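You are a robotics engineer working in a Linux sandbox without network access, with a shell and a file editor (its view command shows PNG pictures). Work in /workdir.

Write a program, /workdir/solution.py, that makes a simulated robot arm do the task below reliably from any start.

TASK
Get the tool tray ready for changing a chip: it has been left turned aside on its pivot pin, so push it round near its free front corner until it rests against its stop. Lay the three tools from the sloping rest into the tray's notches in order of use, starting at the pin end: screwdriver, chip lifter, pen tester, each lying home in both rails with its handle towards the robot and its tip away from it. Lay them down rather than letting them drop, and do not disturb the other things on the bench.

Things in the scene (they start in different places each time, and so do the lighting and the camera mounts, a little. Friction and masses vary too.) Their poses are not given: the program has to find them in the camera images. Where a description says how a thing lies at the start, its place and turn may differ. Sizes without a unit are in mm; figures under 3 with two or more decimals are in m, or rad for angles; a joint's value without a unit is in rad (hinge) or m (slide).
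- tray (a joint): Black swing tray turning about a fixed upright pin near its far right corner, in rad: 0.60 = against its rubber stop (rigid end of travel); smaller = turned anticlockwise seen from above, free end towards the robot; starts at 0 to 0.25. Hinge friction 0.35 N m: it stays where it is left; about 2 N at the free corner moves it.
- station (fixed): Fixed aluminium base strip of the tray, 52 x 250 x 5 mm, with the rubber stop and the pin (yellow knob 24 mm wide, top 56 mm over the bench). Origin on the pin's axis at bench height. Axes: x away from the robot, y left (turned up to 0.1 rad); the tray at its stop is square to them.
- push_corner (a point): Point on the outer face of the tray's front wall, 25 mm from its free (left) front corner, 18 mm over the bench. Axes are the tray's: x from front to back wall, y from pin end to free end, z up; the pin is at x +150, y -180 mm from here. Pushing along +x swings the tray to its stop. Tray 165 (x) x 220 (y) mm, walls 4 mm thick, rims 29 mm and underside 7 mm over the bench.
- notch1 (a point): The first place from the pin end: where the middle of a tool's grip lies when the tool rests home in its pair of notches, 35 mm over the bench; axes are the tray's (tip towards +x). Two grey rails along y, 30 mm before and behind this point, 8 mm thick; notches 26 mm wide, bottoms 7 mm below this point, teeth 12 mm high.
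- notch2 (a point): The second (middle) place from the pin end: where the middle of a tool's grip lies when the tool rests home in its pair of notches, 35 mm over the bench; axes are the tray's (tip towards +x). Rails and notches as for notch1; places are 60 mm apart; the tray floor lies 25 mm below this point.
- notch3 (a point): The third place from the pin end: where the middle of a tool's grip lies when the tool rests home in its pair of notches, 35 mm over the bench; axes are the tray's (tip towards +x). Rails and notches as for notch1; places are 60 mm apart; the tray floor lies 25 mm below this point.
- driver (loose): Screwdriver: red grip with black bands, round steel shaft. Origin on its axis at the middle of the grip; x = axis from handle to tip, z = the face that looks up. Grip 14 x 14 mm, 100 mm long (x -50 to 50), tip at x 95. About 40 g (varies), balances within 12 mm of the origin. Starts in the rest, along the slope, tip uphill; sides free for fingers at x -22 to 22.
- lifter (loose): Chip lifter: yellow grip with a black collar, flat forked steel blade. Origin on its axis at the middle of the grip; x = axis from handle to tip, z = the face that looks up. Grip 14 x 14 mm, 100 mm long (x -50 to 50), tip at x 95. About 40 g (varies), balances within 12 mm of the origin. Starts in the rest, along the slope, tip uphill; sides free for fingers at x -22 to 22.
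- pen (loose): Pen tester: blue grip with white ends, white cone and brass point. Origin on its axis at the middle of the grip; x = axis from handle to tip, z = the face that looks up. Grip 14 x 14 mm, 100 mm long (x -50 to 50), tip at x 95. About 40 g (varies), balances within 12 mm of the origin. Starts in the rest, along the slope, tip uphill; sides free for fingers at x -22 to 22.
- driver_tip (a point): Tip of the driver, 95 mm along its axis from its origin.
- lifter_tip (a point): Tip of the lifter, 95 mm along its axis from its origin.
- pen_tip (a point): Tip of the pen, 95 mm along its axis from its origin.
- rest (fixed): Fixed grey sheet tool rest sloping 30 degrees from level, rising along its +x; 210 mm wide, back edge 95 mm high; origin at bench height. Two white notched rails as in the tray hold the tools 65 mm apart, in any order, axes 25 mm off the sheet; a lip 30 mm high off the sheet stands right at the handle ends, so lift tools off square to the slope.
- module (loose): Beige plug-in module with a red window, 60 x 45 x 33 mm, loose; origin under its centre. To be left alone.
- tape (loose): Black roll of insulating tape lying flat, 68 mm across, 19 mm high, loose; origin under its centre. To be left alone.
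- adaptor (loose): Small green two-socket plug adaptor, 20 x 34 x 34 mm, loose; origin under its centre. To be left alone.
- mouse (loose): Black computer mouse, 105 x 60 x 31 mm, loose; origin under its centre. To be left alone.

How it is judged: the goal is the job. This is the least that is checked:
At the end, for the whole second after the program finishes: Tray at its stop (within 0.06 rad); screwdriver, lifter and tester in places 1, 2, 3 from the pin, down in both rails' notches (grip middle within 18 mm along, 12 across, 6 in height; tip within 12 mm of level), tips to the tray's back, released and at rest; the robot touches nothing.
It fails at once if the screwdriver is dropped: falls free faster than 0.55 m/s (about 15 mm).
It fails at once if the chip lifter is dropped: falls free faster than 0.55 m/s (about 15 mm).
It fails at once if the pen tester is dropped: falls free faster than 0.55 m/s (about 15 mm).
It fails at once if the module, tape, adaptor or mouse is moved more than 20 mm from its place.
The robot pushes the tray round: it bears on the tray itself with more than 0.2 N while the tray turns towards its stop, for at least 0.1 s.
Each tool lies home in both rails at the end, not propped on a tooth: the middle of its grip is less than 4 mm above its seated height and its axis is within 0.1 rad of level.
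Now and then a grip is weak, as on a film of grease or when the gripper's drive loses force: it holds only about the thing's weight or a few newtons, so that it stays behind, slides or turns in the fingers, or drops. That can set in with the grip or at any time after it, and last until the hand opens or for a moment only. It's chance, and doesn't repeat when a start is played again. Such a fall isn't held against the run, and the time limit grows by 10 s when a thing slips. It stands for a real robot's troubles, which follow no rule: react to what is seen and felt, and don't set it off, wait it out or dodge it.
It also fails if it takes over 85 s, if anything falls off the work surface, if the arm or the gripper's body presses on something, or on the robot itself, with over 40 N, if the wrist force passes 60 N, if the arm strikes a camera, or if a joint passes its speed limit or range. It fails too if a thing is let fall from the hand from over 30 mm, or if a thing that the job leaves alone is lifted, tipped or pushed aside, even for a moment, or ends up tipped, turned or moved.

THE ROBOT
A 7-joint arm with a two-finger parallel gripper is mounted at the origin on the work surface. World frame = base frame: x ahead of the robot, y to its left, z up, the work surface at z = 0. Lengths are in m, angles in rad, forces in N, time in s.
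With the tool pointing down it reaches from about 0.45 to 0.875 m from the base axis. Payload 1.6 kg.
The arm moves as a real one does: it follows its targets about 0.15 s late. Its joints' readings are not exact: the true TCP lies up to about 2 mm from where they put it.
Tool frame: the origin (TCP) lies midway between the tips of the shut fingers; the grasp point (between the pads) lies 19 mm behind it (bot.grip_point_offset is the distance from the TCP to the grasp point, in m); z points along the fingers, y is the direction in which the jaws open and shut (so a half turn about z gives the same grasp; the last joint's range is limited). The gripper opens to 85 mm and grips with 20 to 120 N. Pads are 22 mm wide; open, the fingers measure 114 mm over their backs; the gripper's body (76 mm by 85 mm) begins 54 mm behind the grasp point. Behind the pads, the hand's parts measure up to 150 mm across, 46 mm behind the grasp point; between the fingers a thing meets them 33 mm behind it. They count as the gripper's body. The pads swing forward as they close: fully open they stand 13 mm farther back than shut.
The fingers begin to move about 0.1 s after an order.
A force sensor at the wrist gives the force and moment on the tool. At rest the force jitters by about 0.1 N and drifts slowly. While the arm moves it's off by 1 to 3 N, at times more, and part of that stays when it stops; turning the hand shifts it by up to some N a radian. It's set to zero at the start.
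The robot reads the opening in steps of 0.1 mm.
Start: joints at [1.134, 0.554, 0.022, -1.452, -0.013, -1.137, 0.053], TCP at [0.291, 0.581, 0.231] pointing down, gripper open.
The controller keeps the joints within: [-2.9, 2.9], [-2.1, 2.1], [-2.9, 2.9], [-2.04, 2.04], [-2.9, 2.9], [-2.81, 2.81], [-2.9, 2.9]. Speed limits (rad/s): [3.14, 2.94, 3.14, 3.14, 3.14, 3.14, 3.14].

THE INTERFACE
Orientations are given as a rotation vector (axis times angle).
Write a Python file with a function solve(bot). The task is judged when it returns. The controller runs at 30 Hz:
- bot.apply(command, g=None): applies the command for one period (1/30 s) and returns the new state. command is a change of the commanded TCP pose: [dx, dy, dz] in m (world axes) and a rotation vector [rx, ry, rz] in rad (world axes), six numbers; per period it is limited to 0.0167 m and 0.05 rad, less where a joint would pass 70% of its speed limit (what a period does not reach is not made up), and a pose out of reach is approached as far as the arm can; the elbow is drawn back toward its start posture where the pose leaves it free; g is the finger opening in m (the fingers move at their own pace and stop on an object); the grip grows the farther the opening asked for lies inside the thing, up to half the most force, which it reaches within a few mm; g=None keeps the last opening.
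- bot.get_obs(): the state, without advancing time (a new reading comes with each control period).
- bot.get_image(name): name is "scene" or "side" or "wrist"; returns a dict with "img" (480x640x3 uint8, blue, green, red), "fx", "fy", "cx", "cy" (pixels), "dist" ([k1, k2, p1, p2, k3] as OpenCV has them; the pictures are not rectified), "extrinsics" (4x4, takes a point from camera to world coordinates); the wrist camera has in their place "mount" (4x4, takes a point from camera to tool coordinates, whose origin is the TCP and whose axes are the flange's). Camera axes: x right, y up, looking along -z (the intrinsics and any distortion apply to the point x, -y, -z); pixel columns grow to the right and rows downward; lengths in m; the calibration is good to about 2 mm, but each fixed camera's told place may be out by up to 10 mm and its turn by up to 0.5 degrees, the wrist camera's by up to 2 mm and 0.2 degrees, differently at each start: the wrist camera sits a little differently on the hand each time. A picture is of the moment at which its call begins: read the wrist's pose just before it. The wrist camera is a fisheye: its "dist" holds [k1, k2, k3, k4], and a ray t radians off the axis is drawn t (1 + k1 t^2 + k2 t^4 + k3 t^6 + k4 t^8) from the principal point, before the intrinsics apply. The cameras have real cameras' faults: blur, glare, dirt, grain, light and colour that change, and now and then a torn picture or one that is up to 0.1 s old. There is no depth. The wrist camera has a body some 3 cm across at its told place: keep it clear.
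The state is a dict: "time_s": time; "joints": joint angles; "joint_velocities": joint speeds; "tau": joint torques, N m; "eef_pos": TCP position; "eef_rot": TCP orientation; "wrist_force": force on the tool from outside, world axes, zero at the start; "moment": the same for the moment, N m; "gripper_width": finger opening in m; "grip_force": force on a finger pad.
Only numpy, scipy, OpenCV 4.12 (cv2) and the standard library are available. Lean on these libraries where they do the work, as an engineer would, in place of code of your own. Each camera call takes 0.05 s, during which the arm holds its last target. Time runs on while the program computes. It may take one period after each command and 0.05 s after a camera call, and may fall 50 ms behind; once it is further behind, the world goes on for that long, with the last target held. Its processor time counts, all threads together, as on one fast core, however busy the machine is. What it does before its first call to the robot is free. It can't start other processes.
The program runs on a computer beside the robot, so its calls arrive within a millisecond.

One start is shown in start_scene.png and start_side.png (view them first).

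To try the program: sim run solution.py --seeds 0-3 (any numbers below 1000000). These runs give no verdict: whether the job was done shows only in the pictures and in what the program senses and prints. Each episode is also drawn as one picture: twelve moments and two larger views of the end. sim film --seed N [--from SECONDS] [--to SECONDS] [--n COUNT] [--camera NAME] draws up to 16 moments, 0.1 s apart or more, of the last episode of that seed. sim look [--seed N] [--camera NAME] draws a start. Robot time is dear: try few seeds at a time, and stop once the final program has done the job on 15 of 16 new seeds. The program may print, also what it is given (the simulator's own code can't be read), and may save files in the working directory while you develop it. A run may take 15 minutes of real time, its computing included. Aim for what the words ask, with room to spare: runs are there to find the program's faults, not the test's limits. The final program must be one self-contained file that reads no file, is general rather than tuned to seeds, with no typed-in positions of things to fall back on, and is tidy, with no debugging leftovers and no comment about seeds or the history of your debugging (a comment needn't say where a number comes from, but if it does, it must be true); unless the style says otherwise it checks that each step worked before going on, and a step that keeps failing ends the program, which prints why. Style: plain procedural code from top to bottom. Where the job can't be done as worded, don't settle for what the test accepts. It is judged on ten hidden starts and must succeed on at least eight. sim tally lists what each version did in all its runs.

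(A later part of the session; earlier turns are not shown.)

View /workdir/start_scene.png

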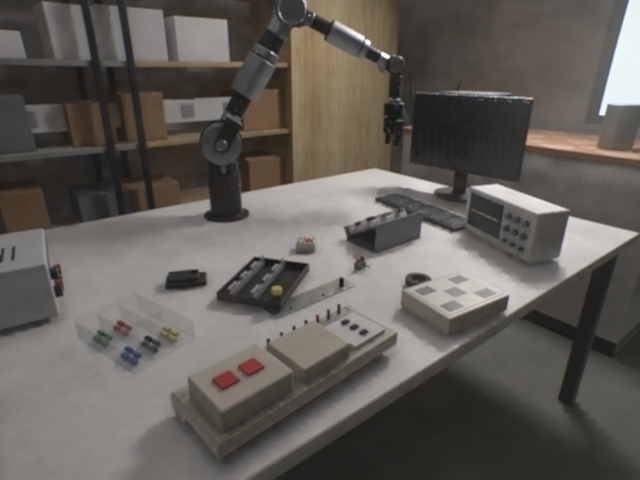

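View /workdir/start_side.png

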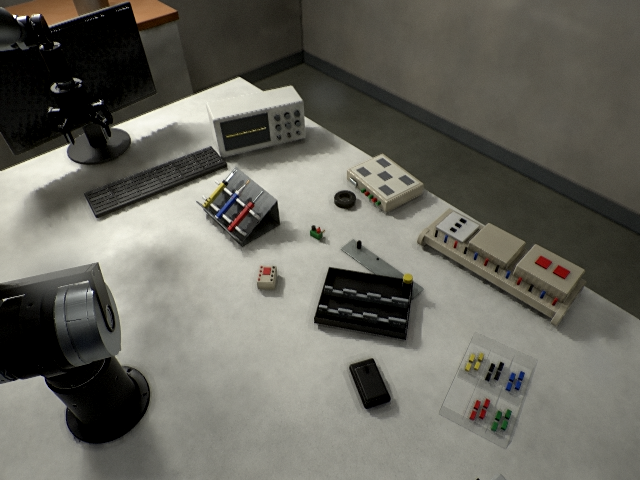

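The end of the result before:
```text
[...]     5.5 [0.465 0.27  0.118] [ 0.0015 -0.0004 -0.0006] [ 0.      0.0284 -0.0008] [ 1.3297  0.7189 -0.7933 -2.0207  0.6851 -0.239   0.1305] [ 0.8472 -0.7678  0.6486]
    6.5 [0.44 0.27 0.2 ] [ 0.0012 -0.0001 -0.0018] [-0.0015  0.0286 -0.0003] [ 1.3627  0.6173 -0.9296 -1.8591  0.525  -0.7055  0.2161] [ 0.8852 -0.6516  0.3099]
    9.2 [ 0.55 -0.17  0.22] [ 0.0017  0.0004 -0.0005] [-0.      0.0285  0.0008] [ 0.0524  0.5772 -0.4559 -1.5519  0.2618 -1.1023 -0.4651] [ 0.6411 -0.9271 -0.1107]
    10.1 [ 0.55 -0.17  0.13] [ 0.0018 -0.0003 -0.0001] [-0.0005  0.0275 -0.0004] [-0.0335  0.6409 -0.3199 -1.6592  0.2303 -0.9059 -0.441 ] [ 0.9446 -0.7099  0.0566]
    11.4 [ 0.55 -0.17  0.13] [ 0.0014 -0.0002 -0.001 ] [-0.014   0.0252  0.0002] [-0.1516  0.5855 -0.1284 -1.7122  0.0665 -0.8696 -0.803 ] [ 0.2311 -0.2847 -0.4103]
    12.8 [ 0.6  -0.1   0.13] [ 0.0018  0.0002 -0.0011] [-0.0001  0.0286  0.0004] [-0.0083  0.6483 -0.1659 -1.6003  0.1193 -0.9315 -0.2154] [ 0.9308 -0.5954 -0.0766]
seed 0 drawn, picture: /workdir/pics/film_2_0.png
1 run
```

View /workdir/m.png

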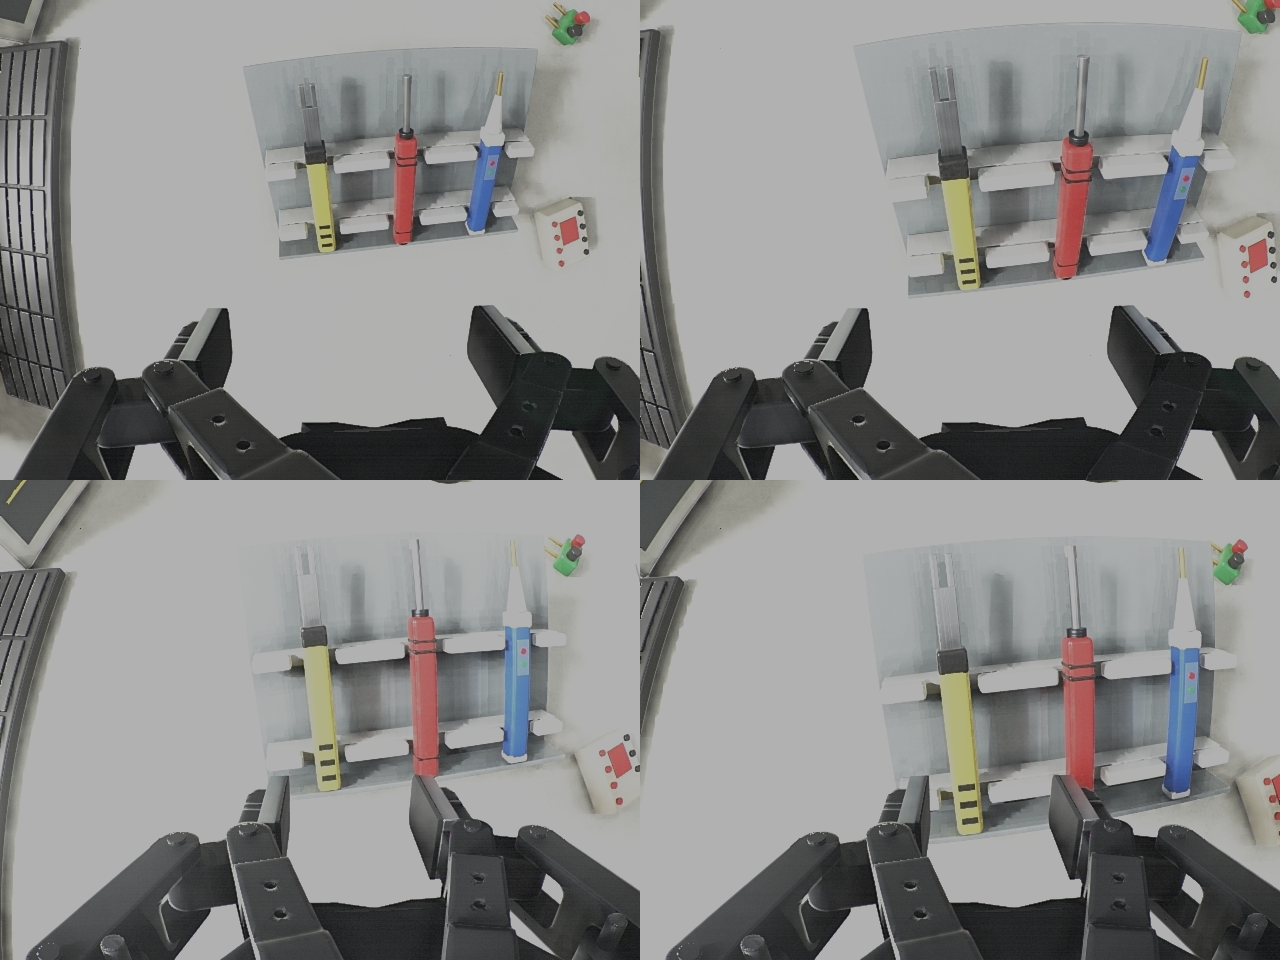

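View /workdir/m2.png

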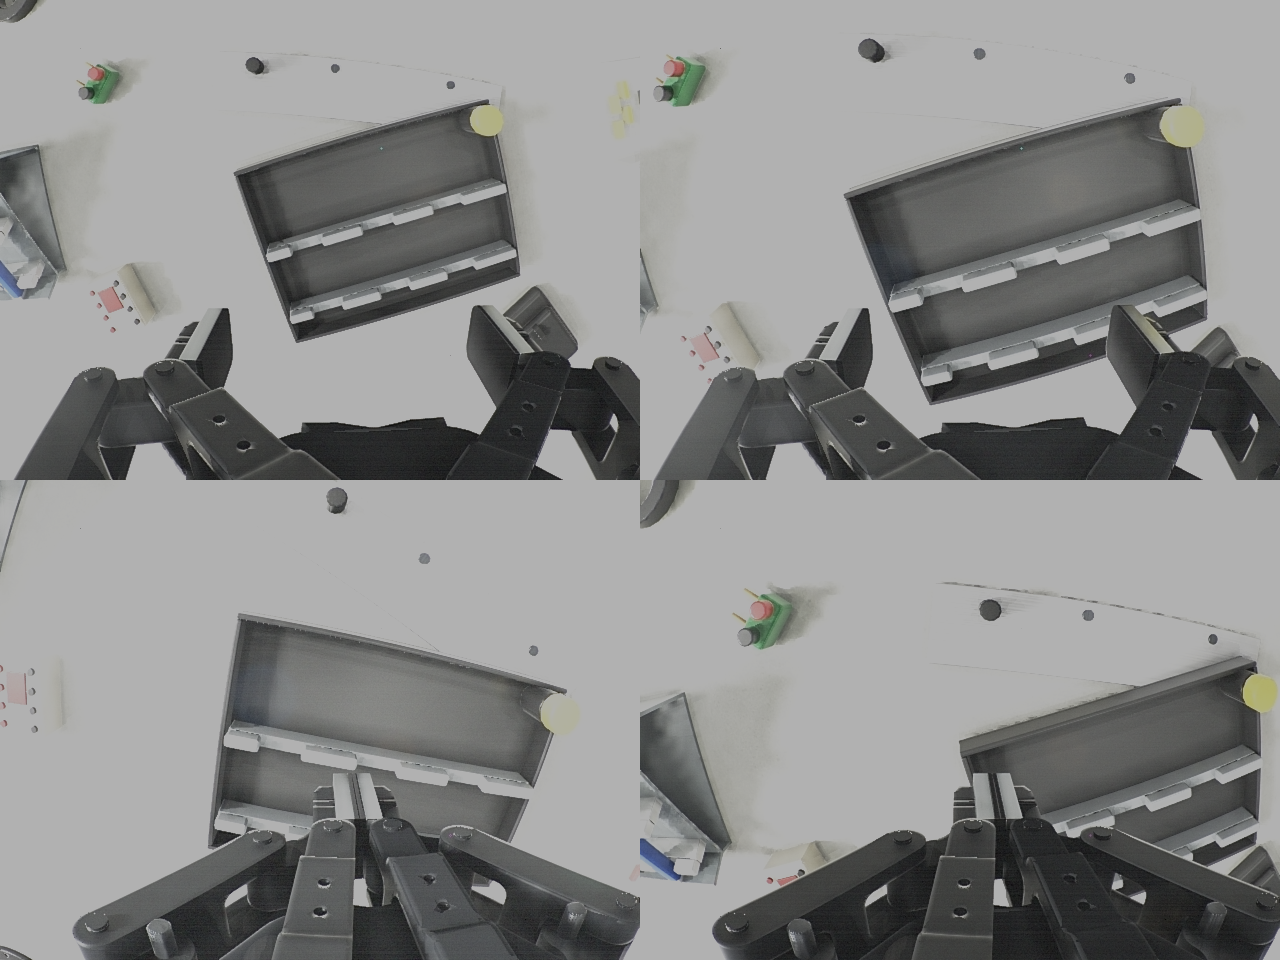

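```bash
cd /workdir; cat > t1.py <<'E'
import numpy as np,pickle,cv2
from scipy.spatial.transform import Rotation as Rot
from scipy.optimize import least_squares
np.set_printoptions(precision=4,suppress=True)
L,I=pickle.load(open('d/p1.pkl','rb'))
Q=np.array([o['joints'] for o in L]);P=np.array([o['eef_pos'] for o in L]);R=Rot.from_rotvec([o['eef_rot'] for o in L])
import itertools
def fk(q,d,sg):
    r=Rot.identity(len(q));p=np.zeros((len(q),3))
    for i,ax in enumerate('zyzyzyz'):
        if i%2: p=p+r.apply([0,0,d[i//2]])
        r=r*Rot.from_euler(ax,q[:,i]*sg[i])
    return p+r.apply([0,0,d[3]]),r
for s in itertools.product([1,-1],repeat=4):
    sg=[1,1,s[0],s[1],s[2],s[3],1]
    f=least_squares(lambda d:(fk(Q,d,sg)[0]-P).ravel(),[.3,.4,.4,.3])
    if f.cost<.05: print(sg,f.x,np.std(f.fun),(fk(Q,f.x,sg)[1].inv()*R).as_rotvec()[::100])
def proj(v,X):
    o,c=v[1:]
    T=np.eye(4);T[:3,:3]=Rot.from_rotvec(o['eef_rot']).as_matrix();T[:3,3]=o['eef_pos'];T=T@c['mount']
    Y=(X-T[:3,3])@T[:3,:3]*[1,-1,-1]
    r=np.hypot(Y[...,0],Y[...,1]);t=np.arctan2(r,Y[...,2]);t=t*(1+c['dist'][0]*t*t)
    return np.stack([Y[...,0]*t/r*c['fx']+c['cx'],Y[...,1]*t/r*c['fy']+c['cy']],-1)
if __name__=='__main__':
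  F=np.array([o['wrist_force'] for o in L]);print(F[::8])
E
python3 t1.py
```

```text
[[-0.0532 -0.0667  0.0587]
 [-0.9786  0.5103  0.3816]
 [-0.2843  0.7797  0.3269]
 [-0.04   -0.2978 -1.286 ]
 [ 1.4496  0.7384 -0.5269]
 [ 0.9169 -0.6336 -0.4424]
 [ 1.8291 -0.2273 -0.0834]
 [ 1.0888 -1.0247 -0.3308]
 [ 0.5632 -0.5215 -0.267 ]
 [ 0.8779 -0.7151  0.984 ]
 [ 1.2245 -1.5849 -0.0518]
 [ 1.3155 -0.7822 -0.5563]
 [ 1.0716 -0.8464  0.0292]
 [ 1.2941 -1.0799  0.1502]
 [ 0.6187 -0.6562  0.1086]
 [ 0.5786 -1.2645  0.4763]
 [ 0.8379 -0.7646  0.2915]
 [ 0.4533 -0.7348  0.637 ]
 [ 0.787  -0.8031 -0.2189]
 [ 0.9911 -0.6306  0.4468]
 [ 0.7855 -0.884   0.5451]
 [ 2.0628 -0.4594  0.8879]
 [ 1.1024 -0.9443  1.4858]
 [ 0.8852 -0.6516  0.3099]
 [ 0.6513 -0.3915  0.2674]
 [ 0.7055 -0.3732  0.3419]
 [ 0.4832  0.4075  0.241 ]
 [ 1.1031  0.0607 -0.0453]
 [ 1.1081 -0.1042  0.3278]
 [ 0.3018  0.1438 -0.0352]
 [ 1.1341 -2.3534  0.7431]
 [ 1.3025 -1.7163 -0.6103]
 [ 0.7978 -0.9959 -0.2423]
 [ 0.6288 -0.9457 -0.0418]
 [ 0.5816 -0.5901  1.3371]
 [ 0.6629 -0.363  -1.1414]
 [ 0.7169 -0.6949 -0.2297]
 [ 0.8259 -1.2031 -0.0527]
 [ 1.1012 -1.0916 -0.031 ]
 [ 0.6477 -0.4786  0.2294]
 [ 0.1813 -0.3042 -0.3522]
 [ 0.2277 -0.4576 -0.4313]
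 [ 0.9046 -1.3829  0.0892]
 [ 0.9596 -1.3795 -0.8756]
 [ 0.5356  0.1503 -0.4681]
 [ 1.0293 -0.6234  0.3043]]
```

```bash
cd /workdir; cat > t2.py <<'E'
import numpy as np,pickle,cv2
from scipy.spatial.transform import Rotation as Rot
from scipy.optimize import least_squares
np.set_printoptions(precision=4,suppress=True)
L,I=pickle.load(open('d/p1.pkl','rb'))
Q=np.array([o['joints'] for o in L]);P=np.array([o['eef_pos'] for o in L]);R=Rot.from_rotvec([o['eef_rot'] for o in L])
import itertools
def fk(q,d,sg):
    r=Rot.identity(len(q));p=np.zeros((len(q),3))
    for i,ax in enumerate('zyzyzyz'):
        if i%2: p=p+r.apply([d[4+i//2],0,d[i//2]])
        r=r*Rot.from_euler(ax,q[:,i]*sg[i])
    return p+r.apply([d[7],0,d[3]]),r
res=[]
for s in itertools.product([1,-1],repeat=5):
    sg=[1,1,*s]
    f=least_squares(lambda d:(fk(Q[::5],d,sg)[0]-P[::5]).ravel(),[.3,.4,.4,.3,0,0,0,0])
    e=(fk(Q,f.x,sg)[1].inv()*R); res.append((f.cost,sg,f.x,np.std(f.fun),e.mean().as_rotvec(),(e*e.mean().inv()).magnitude().max()))
for r in sorted(res,key=lambda r:r[0])[:4]: print(r)
E
python3 t2.py
```

```text
(np.float64(0.018336603783487417), [1, 1, 1, 1, -1, -1, -1], array([ 0.0679,  0.2826,  0.4801, -0.1035,  0.0341,  0.8305,  0.204 ,
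        0.0121]), np.float64(0.012841725847822864), array([ 2.9675, -0.0974, -0.4091]), np.float64(0.6435007372301607))
(np.float64(0.018370880275188992), [1, 1, 1, 1, -1, -1, 1], array([ 0.0851,  0.2402,  0.4319, -0.0986,  0.0526,  0.7991,  0.2292,
       -0.0137]), np.float64(0.012856696740422198), array([ 2.9647, -0.0257, -0.5128]), np.float64(1.594223341795174))
(np.float64(0.023501504059046507), [1, 1, 1, -1, 1, 1, 1], array([-0.0136,  0.3998,  0.4718, -0.0966, -0.0364,  0.019 , -0.1821,
       -0.0186]), np.float64(0.014550131949289365), array([2.2243, 0.1614, 2.2125]), np.float64(1.1139517166802095))
(np.float64(0.023615213415023237), [1, 1, 1, 1, -1, 1, -1], array([0.1061, 0.2846, 0.3015, 0.0212, 0.019 , 0.7809, 0.0952, 0.0274]), np.float64(0.014568541440463252), array([ 1.789 ,  0.0002, -2.4693]), np.float64(1.4006274676963038))
```

```bash
cd /workdir; cat >> t2.py <<'E'
print([r for r in res if r[1]==[1,1,1,-1,1,-1,1]])
print(Q[::40],P[::40])
print((fk(Q,np.zeros(8),[1,1,1,-1,1,-1,1])[1].inv()*R).as_rotvec()[::40])
E
python3 t2.py | tail -45
```

```text
(np.float64(0.018336603783487417), [1, 1, 1, 1, -1, -1, -1], array([ 0.0679,  0.2826,  0.4801, -0.1035,  0.0341,  0.8305,  0.204 ,
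        0.0121]), np.float64(0.012841725847822864), array([ 2.9675, -0.0974, -0.4091]), np.float64(0.6435007372301607))
(np.float64(0.018370880275188992), [1, 1, 1, 1, -1, -1, 1], array([ 0.0851,  0.2402,  0.4319, -0.0986,  0.0526,  0.7991,  0.2292,
       -0.0137]), np.float64(0.012856696740422198), array([ 2.9647, -0.0257, -0.5128]), np.float64(1.594223341795174))
(np.float64(0.023501504059046507), [1, 1, 1, -1, 1, 1, 1], array([-0.0136,  0.3998,  0.4718, -0.0966, -0.0364,  0.019 , -0.1821,
       -0.0186]), np.float64(0.014550131949289365), array([2.2243, 0.1614, 2.2125]), np.float64(1.1139517166802095))
(np.float64(0.023615213415023237), [1, 1, 1, 1, -1, 1, -1], array([0.1061, 0.2846, 0.3015, 0.0212, 0.019 , 0.7809, 0.0952, 0.0274]), np.float64(0.014568541440463252), array([ 1.789 ,  0.0002, -2.4693]), np.float64(1.4006274676963038))
[(np.float64(0.025046729728195626), [1, 1, 1, -1, 1, -1, 1], array([ 0.2079,  0.3351,  0.3591,  0.1147,  0.0112,  0.0631, -0.0502,
       -0.0166]), np.float64(0.014915088785197593), array([0.    , 0.    , 3.1414]), np.float64(1.6377588871261218e-15))]
[[ 1.1342  0.5537  0.0225 -1.4515 -0.0129 -1.1366  0.0528]
 [ 0.8979  0.4429 -0.2188 -1.6666  0.1074 -1.0433  0.3452]
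 [ 0.7133  0.4926 -0.2084 -1.7413  0.1216 -0.9181  0.4546]
 [ 1.3818  0.6367 -0.8073 -2.0373  0.4667 -0.3172  0.339 ]
 [ 1.3297  0.7188 -0.793  -2.0206  0.6851 -0.239   0.1305]
 [ 1.271   0.5742 -0.8973 -1.8742  0.4986 -0.7133  0.1565]
 [ 0.2835  0.5598 -0.6204 -1.6526  0.375  -1.0288 -0.4509]
 [-0.0055  0.6366 -0.3634 -1.6399  0.2513 -0.9415 -0.4587]
 [-0.1442  0.5876 -0.1398 -1.7092  0.0761 -0.871  -0.7971]
 [-0.0027  0.6494 -0.1789 -1.6004  0.128  -0.9311 -0.2299]] [[ 0.2913  0.5811  0.2313]
 [ 0.4292  0.3542  0.2308]
 [ 0.4806  0.2699  0.1769]
 [ 0.4425  0.2693  0.1444]
 [ 0.4665  0.2698  0.1174]
 [ 0.4506  0.235   0.2009]
 [ 0.5336 -0.102   0.2169]
 [ 0.551  -0.1703  0.1438]
 [ 0.5516 -0.1701  0.1295]
 [ 0.6006 -0.1017  0.1293]]
[[ 0.     -0.      3.1414]
 [-0.      0.      3.1414]
 [ 0.      0.      3.1414]
 [ 0.     -0.      3.1414]
 [-0.      0.      3.1414]
 [-0.     -0.      3.1414]
 [ 0.      0.      3.1414]
 [-0.      0.      3.1414]
 [-0.      0.      3.1414]
 [-0.      0.      3.1414]]
```

```bash
cd /workdir; cat > t2.py <<'E'
import numpy as np,pickle,cv2
from scipy.spatial.transform import Rotation as Rot
np.set_printoptions(precision=4,suppress=True)
L,I=pickle.load(open('d/p1.pkl','rb'))
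Q=np.array([o['joints'] for o in L]);P=np.array([o['eef_pos'] for o in L])
sg=[1,1,1,-1,1,-1,1]
r=Rot.identity(len(Q));A=[r.as_matrix()]
for i,ax in enumerate('zyzyzyz'):
    r=r*Rot.from_euler(ax,Q[:,i]*sg[i]);A.append(r.as_matrix())
A=np.concatenate(A,2).reshape(-1,24)
x=np.linalg.lstsq(A,P.ravel(),rcond=1e-9)[0];print(x.reshape(8,3),np.std(A@x-P.ravel()))
E
python3 t2.py
```

```text
[[-0.     -0.      0.1405]
 [ 0.      0.0413  0.1405]
 [-0.      0.0413  0.2558]
 [-0.     -0.0322  0.2558]
 [-0.     -0.0322  0.2086]
 [ 0.     -0.0229  0.2086]
 [ 0.     -0.0229  0.1543]
 [-0.     -0.      0.1543]] 4.966037711088764e-16
```

```bash
cd /workdir; cat > vis.py <<'E'
import cv2
import numpy as np
from scipy.optimize import least_squares
from scipy.spatial.transform import Rotation as Rot

def pose(p, R):
    T = np.eye(4); T[:3,:3]=R.as_matrix(); T[:3,3]=p
    return T
def mkview(n,o,c):
    T = pose(o['eef_pos'],Rot.from_rotvec(o['eef_rot']))@c['mount'] if n=='wrist' else c['extrinsics']
    return dict(img=c['img'],T=T@np.diag([1,-1,-1,1.]),K=np.array([[c['fx'],0,c['cx']],[0,c['fy'],c['cy']],[0,0,1]]),dist=np.array(c['dist'],float),wrist=n=='wrist')
def rect(v,T,x0,x1,y0,y1,res):
    # image: rows = -x, cols = -y in plane T
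    A=np.linalg.inv(v['T'])@T
    H=np.c_[-A[:3,1]*res,-A[:3,0]*res,A[:3]@[x1,y1,0,1]]
    f=cv2.fisheye if v['wrist'] else cv2
    m=f.initUndistortRectifyMap(v['K'],v['dist'],np.linalg.inv(H),np.eye(3),(int((y1-y0)/res),int((x1-x0)/res)),cv2.CV_32FC1)
    return cv2.remap(v['img'],*m,cv2.INTER_CUBIC)
E
cat > t3.py <<'E'
from vis import *
import pickle
L,I=pickle.load(open('d/p1.pkl','rb'));V=[mkview(*i) for i in I]
a=[rect(V[k],pose([0,0,.029],Rot.identity()),.4,.75,-.36,-.01,.0005) for k in (6,8)]
cv2.imwrite('m.png',np.hstack(a))
cv2.imwrite('m2.png',cv2.resize(V[5]['img'][40:380,220:620],None,fx=3,fy=3,interpolation=cv2.INTER_CUBIC))
E
python3 t3.py
```

View /workdir/m.png

View /workdir/m2.png

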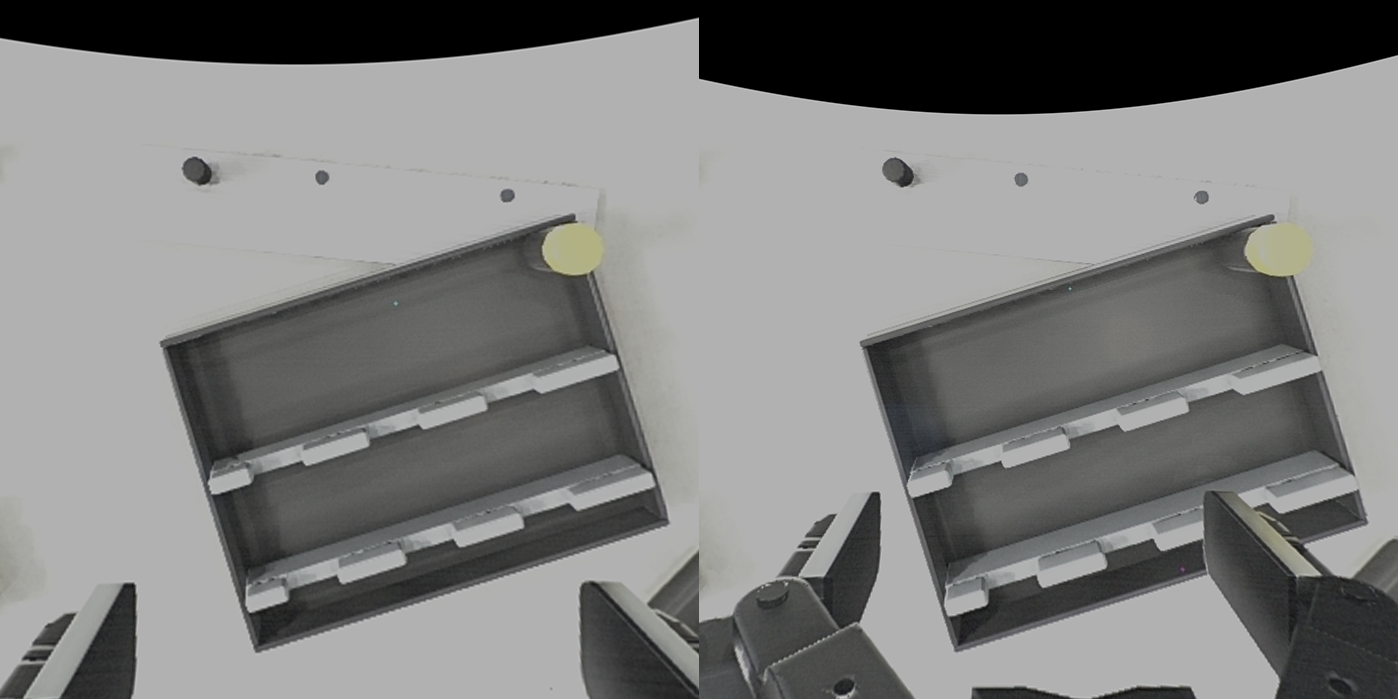

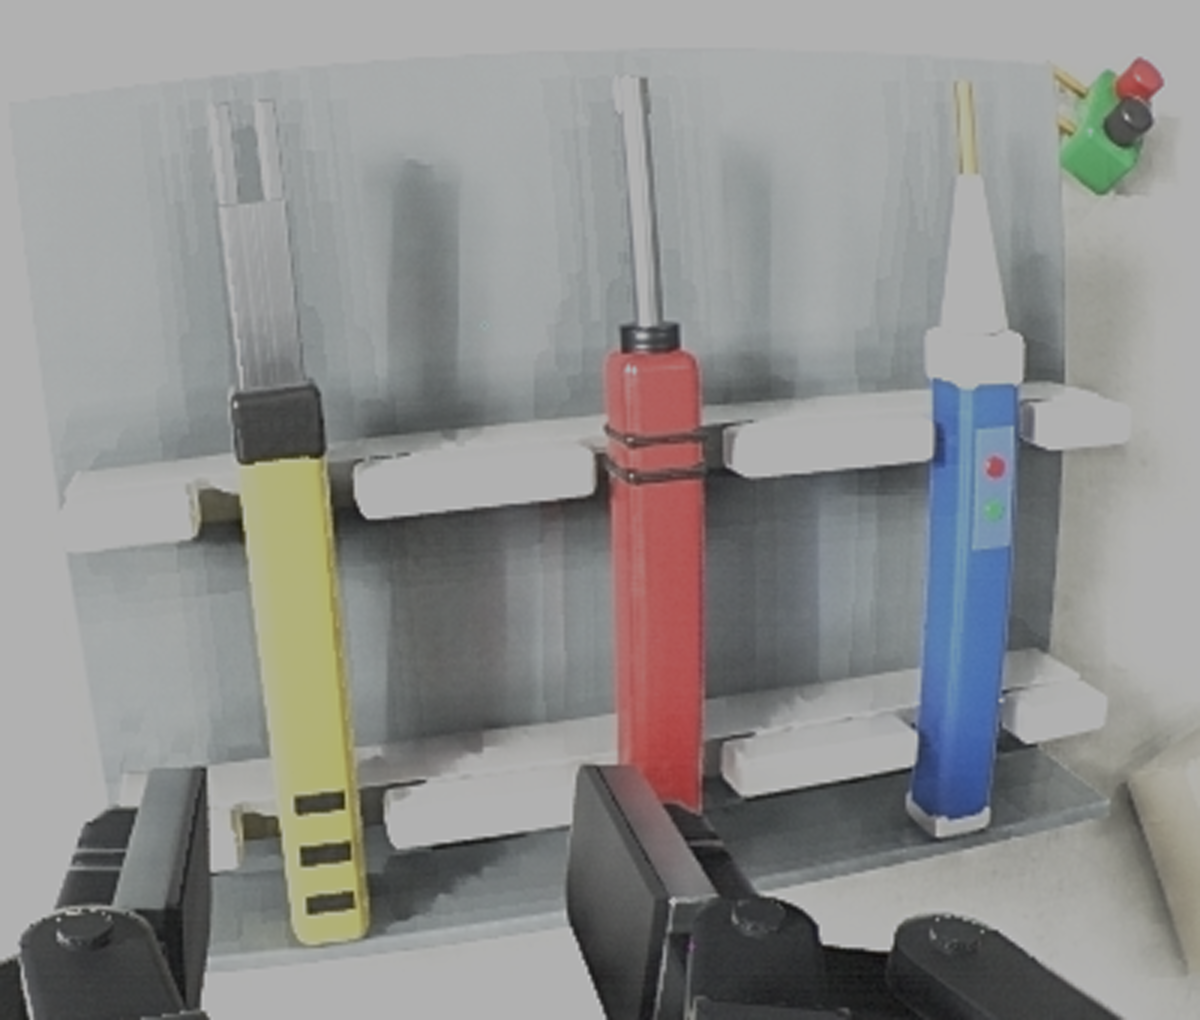

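```bash
cd /workdir; cat > t3.py <<'E'
from vis import *
import pickle
L,I=pickle.load(open('d/p1.pkl','rb'));V=[mkview(*i) for i in I]
def tv(k,z):
    im=rect(V[k],pose([.625,-.282,z],Rot.from_euler('z',.302)),-.17,.03,-.03,.22,.00033333)
    for x in np.arange(-.17,.03,.01): cv2.line(im,(0,round((.03-x)*3000)),(12,round((.03-x)*3000)),(0,0,255))
    for x in np.arange(-.03,.22,.01): cv2.line(im,(round((.22-x)*3000),0),(round((.22-x)*3000),12),(0,0,255))
    return im
cv2.imwrite('m.png',np.vstack([np.hstack([tv(6,.029),tv(9,.029)]),np.hstack([tv(8,.04),tv(10,.029)])]))
E
python3 t3.py
```

View /workdir/m.png

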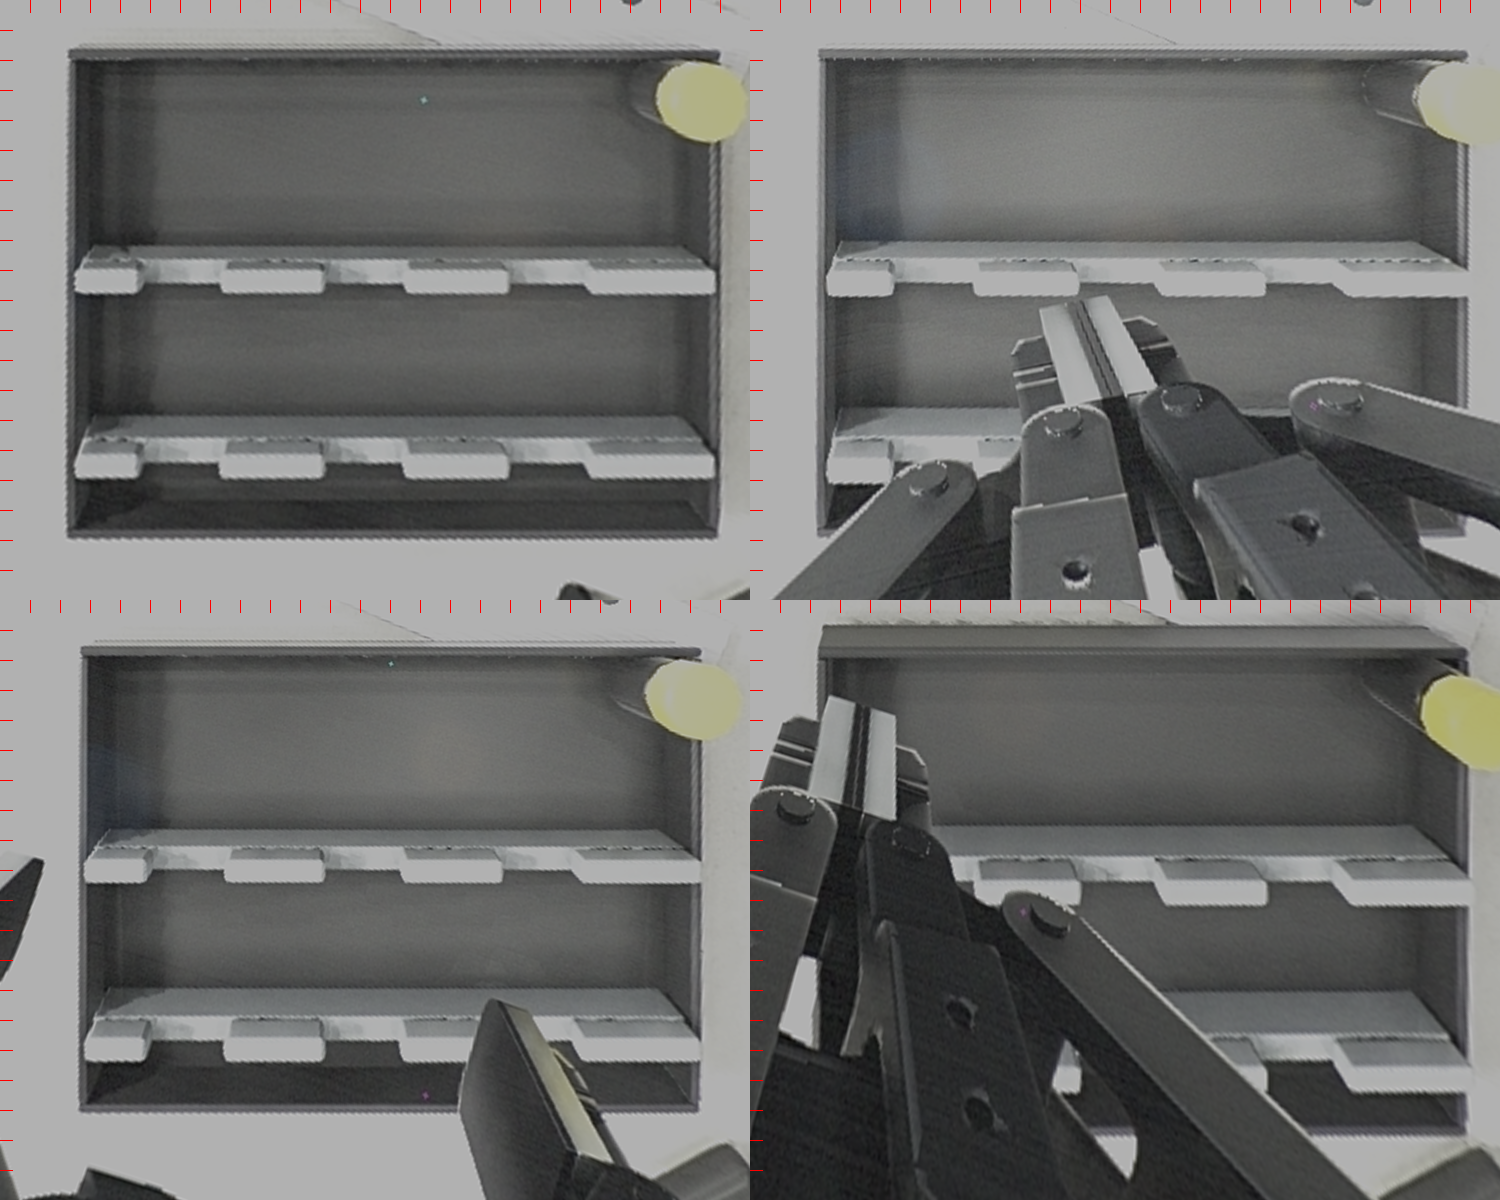

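```bash
cd /workdir; cat > a_vis.py <<'E'
"""Swing the tool tray to its stop and lay screwdriver, chip lifter and pen tester in its notches.

The side camera says roughly where things are; the wrist camera measures them by fitting their
outlines. Poses are 4x4 matrices; lengths are in m, angles in rad, forces in N.
"""
import itertools

import cv2
import numpy as np
from scipy.optimize import least_squares
from scipy.spatial.transform import Rotation

# The tray, in its own axes with the origin on the pin at bench height.
TRAY_SIZE = (0.165, 0.220)
TRAY_MIDDLE = (-0.0675, 0.095, 0.029)
TRAY_CORNERS = np.array(list(itertools.product((-0.150, 0.015), (-0.015, 0.205), (0.007, 0.029))))
TRAY_FLOOR = 0.010
PUSH_POINT = (-0.150, 0.180, 0.015)
NOTCHES = {"driver": (-0.090, 0.045, 0.035), "lifter": (-0.090, 0.105, 0.035), "pen": (-0.090, 0.165, 0.035)}
STOP_POST = (0.022, 0.181, 0.022)       # in the tray's axes when it is at its stop
STATION_TURN = 0.1
TRAY_SWING = 0.6

# The tools: from where to where along its axis each grip is coloured.
COLOURED = {"driver": (-0.050, 0.050), "lifter": (-0.050, 0.038), "pen": (-0.047, 0.040)}
GRIP_WIDTH = 0.014
REST_SLOPE = np.radians(30)
REST_GRIP_HEIGHT = 0.06

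# The robot.
WORK_AREA = (0.25, 0.90, -0.55, 0.55)   # x and y limits of the bench ahead of the arm
FINGER_ROW = 285                        # the fingers fill the wrist picture below this row


# ---------------------------------------------------------------- geometry

def pose(position=(0, 0, 0), yaw=0.0, pitch=0.0):
    """A pose whose x axis heads along yaw and rises by pitch."""
    T = np.eye(4)
    T[:3, :3] = Rotation.from_euler("ZY", [yaw, -pitch]).as_matrix()
    T[:3, 3] = position
    return T


def pose_from_vector(position, rotvec):
    T = pose(position)
    T[:3, :3] = Rotation.from_rotvec(rotvec).as_matrix()
    return T


def transform(T, points):
    return np.asarray(points) @ T[:3, :3].T + T[:3, 3]


def yaw_of(T):
    return np.arctan2(T[1, 0], T[0, 0])


def pitch_of(T):
    return np.arcsin(np.clip(T[2, 0], -1, 1))


def wrap(angle):
    return (angle + np.pi) % (2 * np.pi) - np.pi


def grip_corners(name):
    """Corners of the coloured part of a grip, a bar with blunt edges, about its own middle."""
    half_length = np.ptp(COLOURED[name]) / 2
    outer, inner = GRIP_WIDTH / 2, GRIP_WIDTH / 2 - 0.0015
    section = [(a * y, b * z) for y, z in ((outer, inner), (inner, outer)) for a in (-1, 1) for b in (-1, 1)]
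    return np.array([(x, y, z) for x in (-half_length, half_length) for y, z in section])


def coloured_middle(name):
    return pose((np.mean(COLOURED[name]), 0, 0))


# ---------------------------------------------------------------- pictures

def take_view(bot, camera):
    """A white-balanced picture with its calibration; the camera's pose has OpenCV's axes."""
    hand = hand_pose(bot.get_obs())
    shot = bot.get_image(camera)
    on_wrist = camera == "wrist"
    image = shot["img"].astype(np.float32)
    pixels = image[::8, ::8].reshape(-1, 3)
    brightness = pixels.sum(axis=1)
    white = np.median(pixels[brightness >= np.percentile(brightness, 65)], axis=0)
    return {"image": image / np.maximum(white, 1),
            "pose": (hand @ shot["mount"] if on_wrist else shot["extrinsics"]) @ np.diag([1.0, -1, -1, 1]),
            "K": np.array([[shot["fx"], 0, shot["cx"]], [0, shot["fy"], shot["cy"]], [0, 0, 1]]),
            "dist": np.array(shot["dist"], float),
            "lens": cv2.fisheye if on_wrist else cv2,
            "rows": FINGER_ROW if on_wrist else image.shape[0],
            "hand": hand}


def likeness(view, name):
    """Per pixel, how much the picture has the colour of the named tool, or is black like the tray."""
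    blue, green, red = cv2.split(view["image"][:view["rows"]])
    brightest = cv2.max(cv2.max(blue, green), red)
    if name == "black":
        return 1 - np.sqrt(np.minimum(brightest, 1))
    if name == "driver":
        tint = red - cv2.max(green, blue) - 0.5 * np.maximum(green - blue, 0)
    elif name == "lifter":
        tint = cv2.min(red, green) - blue
    else:
        tint = blue - red
    return np.maximum(tint, 0) / (brightest + 0.25)


def project(view, points):
    local = transform(np.linalg.inv(view["pose"]), points).reshape(-1, 1, 3)
    return view["lens"].projectPoints(local, np.zeros(3), np.zeros(3), view["K"], view["dist"])[0].reshape(-1, 2)


def sample(image, pixels):
    """The image at the given pixel positions; NaN outside it."""
    return cv2.remap(image, pixels.astype(np.float32), None, cv2.INTER_LINEAR, borderValue=(np.nan,) * 3)


def plan_view(view, image, plane, area, cell):
    """The image as it would lie on a plane's xy area: columns along x, rows along y."""
    x0, x1, y0, y1 = area
    A = np.linalg.inv(view["pose"]) @ plane
    to_camera = np.column_stack([A[:3, 0] * cell, A[:3, 1] * cell, transform(A, (x0, y0, 0))])
    size = (round((x1 - x0) / cell) + 1, round((y1 - y0) / cell) + 1)
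    maps = view["lens"].initUndistortRectifyMap(view["K"], view["dist"], np.linalg.inv(to_camera),
                                                np.eye(3), size, cv2.CV_32FC1)
    return sample(image, np.dstack(maps))


def around(point, radius):
    return point[0] - radius, point[0] + radius, point[1] - radius, point[1] + radius


def match_rectangle(view, name, size, margin, height, area, yaws, cell):
    """Pose and contrast of the level rectangle that stands out most from its margin."""
    plan = np.nan_to_num(plan_view(view, likeness(view, name), pose((0, 0, height)), area, cell))
    radius = int((np.hypot(*size) / 2 + margin) / cell) + 1
    y, x = np.mgrid[-radius:radius + 1, -radius:radius + 1] * cell
    best = (-np.inf, None)
    for yaw in yaws:
        beyond = np.maximum(np.abs(x * np.cos(yaw) + y * np.sin(yaw)) - size[0] / 2,
                            np.abs(y * np.cos(yaw) - x * np.sin(yaw)) - size[1] / 2)
        inside = (beyond <= 0) & (beyond > -margin)
        outside = (beyond > 0) & (beyond < margin)
        kernel = (inside / inside.sum() - outside / outside.sum()).astype(np.float32)
        response = cv2.filter2D(plan, -1, kernel, borderType=cv2.BORDER_CONSTANT)
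        _, contrast, _, (column, row) = cv2.minMaxLoc(response)
        if contrast > best[0]:
            best = (contrast, pose((area[0] + column * cell, area[2] + row * cell, height), yaw))
    return best[1], best[0]


def find_outline(view, image, corners, T, reach):
    """Points on a convex body's outline, the image edges near them, their normals, and the share found."""
    local = transform(np.linalg.inv(view["pose"]) @ T, corners)
    hull = cv2.convexHull((local[:, :2] / local[:, 2:]).astype(np.float32), returnPoints=False).ravel()
    corner_pixels = project(view, transform(T, corners))
    points, ahead = [], []
    for a, b in zip(hull, np.roll(hull, -1)):
        count = int(np.clip(np.linalg.norm(corner_pixels[b] - corner_pixels[a]) / 4, 0, 30))
        for share in (np.arange(count) + 0.5) / max(count, 1):
            points.append(corners[a] + share * (corners[b] - corners[a]))
            ahead.append(corners[a] + (share + 0.01) * (corners[b] - corners[a]))
    points = np.array(points)
    pixels = project(view, transform(T, points))
    along = project(view, transform(T, ahead)) - pixels
    normals = along[:, ::-1] * (1, -1) / np.linalg.norm(along, axis=1, keepdims=True)
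    steps = np.arange(-reach - 1, reach + 1.1, 0.5)
    profiles = sample(image, pixels[:, None] + normals[:, None] * steps[None, :, None])
    visible = np.isfinite(profiles[:, len(steps) // 2])
    falls = np.nan_to_num(profiles[:, :-4] - profiles[:, 4:])
    steps = steps[2:-2]
    peak = np.argmax(falls * np.exp(-0.5 * (steps / reach) ** 2), axis=1)
    weights = np.maximum(falls, 0) ** 2 * (np.abs(steps - steps[peak, None]) <= 1.5)
    offsets = weights @ steps / (weights.sum(axis=1) + 1e-12)
    strength = falls[np.arange(len(peak)), peak]
    found = visible & (strength > max(0.025, 0.25 * np.percentile(strength, 80)))
    return points[found], (pixels + normals * offsets[:, None])[found], normals[found], visible.sum()


def fit_outline(views, name, corners, guess, spread, reaches=(14, 8, 4, 3)):
    """Refine a pose until the body's outline lies on the pictures' edges.

    spread is the expected error of the guess in its own axes (three shifts, three turns).
    Returns the pose and the share of the visible outline that agrees with it.
    """
    images = [cv2.GaussianBlur(likeness(view, name), (0, 0), 0.8) for view in views]
    scale = np.append(spread, 0.5)      # the last unknown is how far, in pixels, blur swells the outline

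    def posed(x):
        return guess @ pose_from_vector(x[:3] * scale[:3], x[3:6] * scale[3:6])

    def misfit(x):
        T = posed(x)
        return np.concatenate([np.sum((project(view, transform(T, points)) - edges) * normals, axis=1) + x[6] * scale[6]
                               for view, (points, edges, normals, _) in zip(views, outlines)])

    def residuals(x, tolerance):
        error = misfit(x)
        return np.append(np.sign(error) * tolerance * np.sqrt(np.log1p((error / tolerance) ** 2)) / 2, x)

    x = np.zeros(7)
    for reach in reaches:
        outlines = [find_outline(view, image, corners, posed(x), reach) for view, image in zip(views, images)]
        if min(len(outline[0]) for outline in outlines) < 10:
            return guess, 0.0
        x = least_squares(residuals, x, args=(reach / 3,), max_nfev=6).x
    return posed(x), np.sum(np.abs(misfit(x)) < 1.5) / sum(outline[3] for outline in outlines)


def spot_tray(view, area):
    yaws = np.arange(-STATION_TURN - 0.05, STATION_TURN + TRAY_SWING + 0.06, 0.05)
    middle, _ = match_rectangle(view, "black", TRAY_SIZE, 0.016, TRAY_MIDDLE[2], area, yaws, 0.004)
    return middle @ np.linalg.inv(pose(TRAY_MIDDLE))


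def measure_tray(view, rough):
    guess = spot_tray(view, around(transform(rough, TRAY_MIDDLE), 0.19))
    return fit_outline([view], "black", TRAY_CORNERS, guess, (0.02, 0.02, 1e-4, 1e-4, 1e-4, 0.1))


def measure_stop(view, tray):
    """The tray's heading at its stop, from the black post on its arc about the pin; None if unseen."""
    yaws = np.arange(-STATION_TURN - 0.04, STATION_TURN + 0.04, 0.002)
    ring = np.array([(np.cos(a), np.sin(a), 0) for a in np.linspace(0, 2 * np.pi, 16, endpoint=False)])
    image = likeness(view, "black")
    contrasts = []
    for yaw in yaws:
        post = transform(pose(tray[:3, 3], yaw), STOP_POST)
        inner, outer = (sample(image, project(view, post + radius * ring)[None]) for radius in (0.004, 0.010))
        contrasts.append(np.nan_to_num(inner.mean() - outer.mean()))
    contrasts = np.array(contrasts)
    if contrasts.max() < 0.06:
        return None
    return np.average(yaws, weights=np.maximum(contrasts - 0.7 * contrasts.max(), 0))


def spot_tool(view, name, height, area, cell):
    """Rough pose of a grip's coloured part, either way round, and its contrast."""
    size = (0.95 * np.ptp(COLOURED[name]), GRIP_WIDTH + 0.002)
    return match_rectangle(view, name, size, 0.010, height, area, np.linspace(0, np.pi, 24, endpoint=False), cell)


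def shaft_evidence(views, middle):
    """How strongly the pictures show a thin straight thing carrying on from the +x end of a grip."""
    total = 0.0
    for view in views:
        strip = plan_view(view, view["image"][:view["rows"]], middle, (0.054, 0.090, -0.008, 0.008), 0.001)
        across = np.nan_to_num(strip[2:] - strip[:-2])
        total += sum(np.abs(part.mean(axis=1)).mean() for part in np.array_split(across, 3, axis=1))
    return total


def measure_tool(views, name, expected):
    """A tool's pose from two wrist views of the place where it is expected, and the quality of the fit."""
    height = expected[2, 3]
    spots = [spot_tool(view, name, height, around(expected[:3, 3], 0.16), 0.003)[0] for view in views]
    eyes = [view["pose"][:3, 3] for view in views]
    rays = [spot[:3, 3] - eye for spot, eye in zip(spots, eyes)]
    lengths = np.linalg.lstsq(np.column_stack([rays[0], -rays[1]]), eyes[1] - eyes[0], rcond=None)[0]
    centre = (eyes[0] + lengths[0] * rays[0] + eyes[1] + lengths[1] * rays[1]) / 2
    if not -0.03 < centre[2] < 0.14:
        return expected, 0.0
    yaw = np.angle(sum(np.exp(2j * (yaw_of(spot) - yaw_of(expected))) for spot in spots)) / 2 + yaw_of(expected)
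    fits = []
    for pitch in (pitch_of(expected), 0.0, 0.5, -0.5):
        fits.append(fit_outline(views, name, grip_corners(name), pose(centre, yaw, pitch),
                                (0.02, 0.02, 0.02, 0.05, 0.5, 0.3)))
        if fits[-1][1] > 0.8:
            break
    middle, quality = max(fits, key=lambda fit: fit[1])
    reverse = middle @ pose(yaw=np.pi)
    if shaft_evidence(views, reverse) > 1.5 * shaft_evidence(views, middle):
        middle = reverse
    tool = middle @ np.linalg.inv(coloured_middle(name))
    return pose(tool[:3, 3], yaw_of(tool), pitch_of(tool)), quality


def hand_pose(state):
    return pose_from_vector(state["eef_pos"], state["eef_rot"])
E
cat > off.py <<'E'
import pickle,time,numpy as np,cv2
np.set_printoptions(precision=4,suppress=True,linewidth=160)
class FB:
    def __init__(s,i): s.i=i
    def get_obs(s): return s.i[1]
    def get_image(s,n): return s.i[2]
def views(S,I): return [S.take_view(FB(i),i[0]) for i in I]
def desc(S,T): return np.r_[T[:3,3],S.yaw_of(T),S.pitch_of(T)]
E
cat > t4.py <<'E'
from off import *
import a_vis as S
L,I=pickle.load(open('d/p1.pkl','rb'));V=views(S,I)
t=time.process_time()
def tt():
    global t; a=time.process_time()-t;t=time.process_time();return round(a,3)
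cv2.setNumThreads(1)
tr=S.spot_tray(V[0],S.WORK_AREA);print(desc(S,tr),tt())
for k in (6,8):
    T,q=S.measure_tray(V[k],tr);print(desc(S,T),q,tt(),S.measure_stop(V[k],T),tt())
out=[]
for n in S.COLOURED:
    T,c=S.spot_tool(V[0],n,.06,S.WORK_AREA,.004);print(n,desc(S,T),c,tt())
    T=S.pose(T[:3,3],0,.52)
    for vs in ([V[2],V[4]],[V[3],V[4]]):
        M,q=S.measure_tool(vs,n,T);print('  ',desc(S,M),q,tt())
        M,q=S.fit_outline(vs,n,S.grip_corners(n),S.pose(T[:3,3],0,.52) if q==0 else M@S.coloured_middle(n),(0.02, 0.02, 0.02, 0.05, 0.5, 0.3));print('  >',desc(S,M),q,S.shaft_evidence(vs,M),S.shaft_evidence(vs,M@S.pose(yaw=np.pi)))
    M=M@np.linalg.inv(S.coloured_middle(n))
    for k in (3,4):
        im=S.plan_view(V[k],V[k]['image'],M@S.pose((0,0,.005)),(-.07,.11,-.015,.015),.0002)*170
        im=np.nan_to_num(im).clip(0,255).astype('u1')
        for x in range(0,900,50): cv2.line(im,(x,0),(x,20 if x!=350 else 50),(0,0,255))
        out.append(im)
cv2.imwrite('m.png',np.vstack(out))
E
python3 t4.py
```

View /workdir/m.png

```text
[ 0.6146 -0.2928  0.      0.3     0.    ] 0.043
[ 0.6247 -0.289  -0.      0.298   0.    ] 0.9166666666666666 0.04 -0.09541608633802529 0.009
[ 0.6236 -0.289  -0.      0.2984  0.    ] 0.7 0.039 -0.09837320334793236 0.008
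driver [0.482  0.214  0.06   0.5236 0.    ] 0.3448912799358368 0.044
   [0.4989 0.2189 0.0702 0.1512 0.6312] 0.9576271186440678 0.065
  > [0.4989 0.2189 0.0701 0.148  0.6215] 0.9658119658119658 0.47216216 0.04119831
   [0.5004 0.218  0.0663 0.1329 0.5722] 0.9481481481481482 0.091
  > [0.4991 0.2187 0.069  0.1477 0.6172] 0.9037037037037037 0.49730712 0.05028522
lifter [0.474  0.274  0.06   0.5236 0.    ] 0.27200931310653687 0.075
   [0.4918 0.2792 0.0736 0.1309 0.6739] 0.912621359223301 0.062
  > [0.4871 0.2786 0.0698 0.1321 0.6724] 0.9223300970873787 0.29464787 0.009481332
   [0.4928 0.2792 0.072  0.1305 0.7373] 0.9130434782608695 0.159
  > [0.4895 0.2787 0.0664 0.1315 0.7841] 0.8898305084745762 0.31098235 0.1712248
pen [0.49   0.15   0.06   0.5236 0.    ] 0.31871432065963745 0.073
   [0.5059 0.1576 0.0735 0.2528 0.7172] 0.9487179487179487 0.062
  > [0.5038 0.1569 0.0715 0.2387 0.6934] 0.9572649572649573 0.26515007 0.031910364
   [0.5114 0.1504 0.061  0.1239 0.5435] 0.8656716417910447 0.086
  > [0.5082 0.1503 0.0597 0.0754 0.4751] 0.8478260869565217 0.2723831 0.010689102
```

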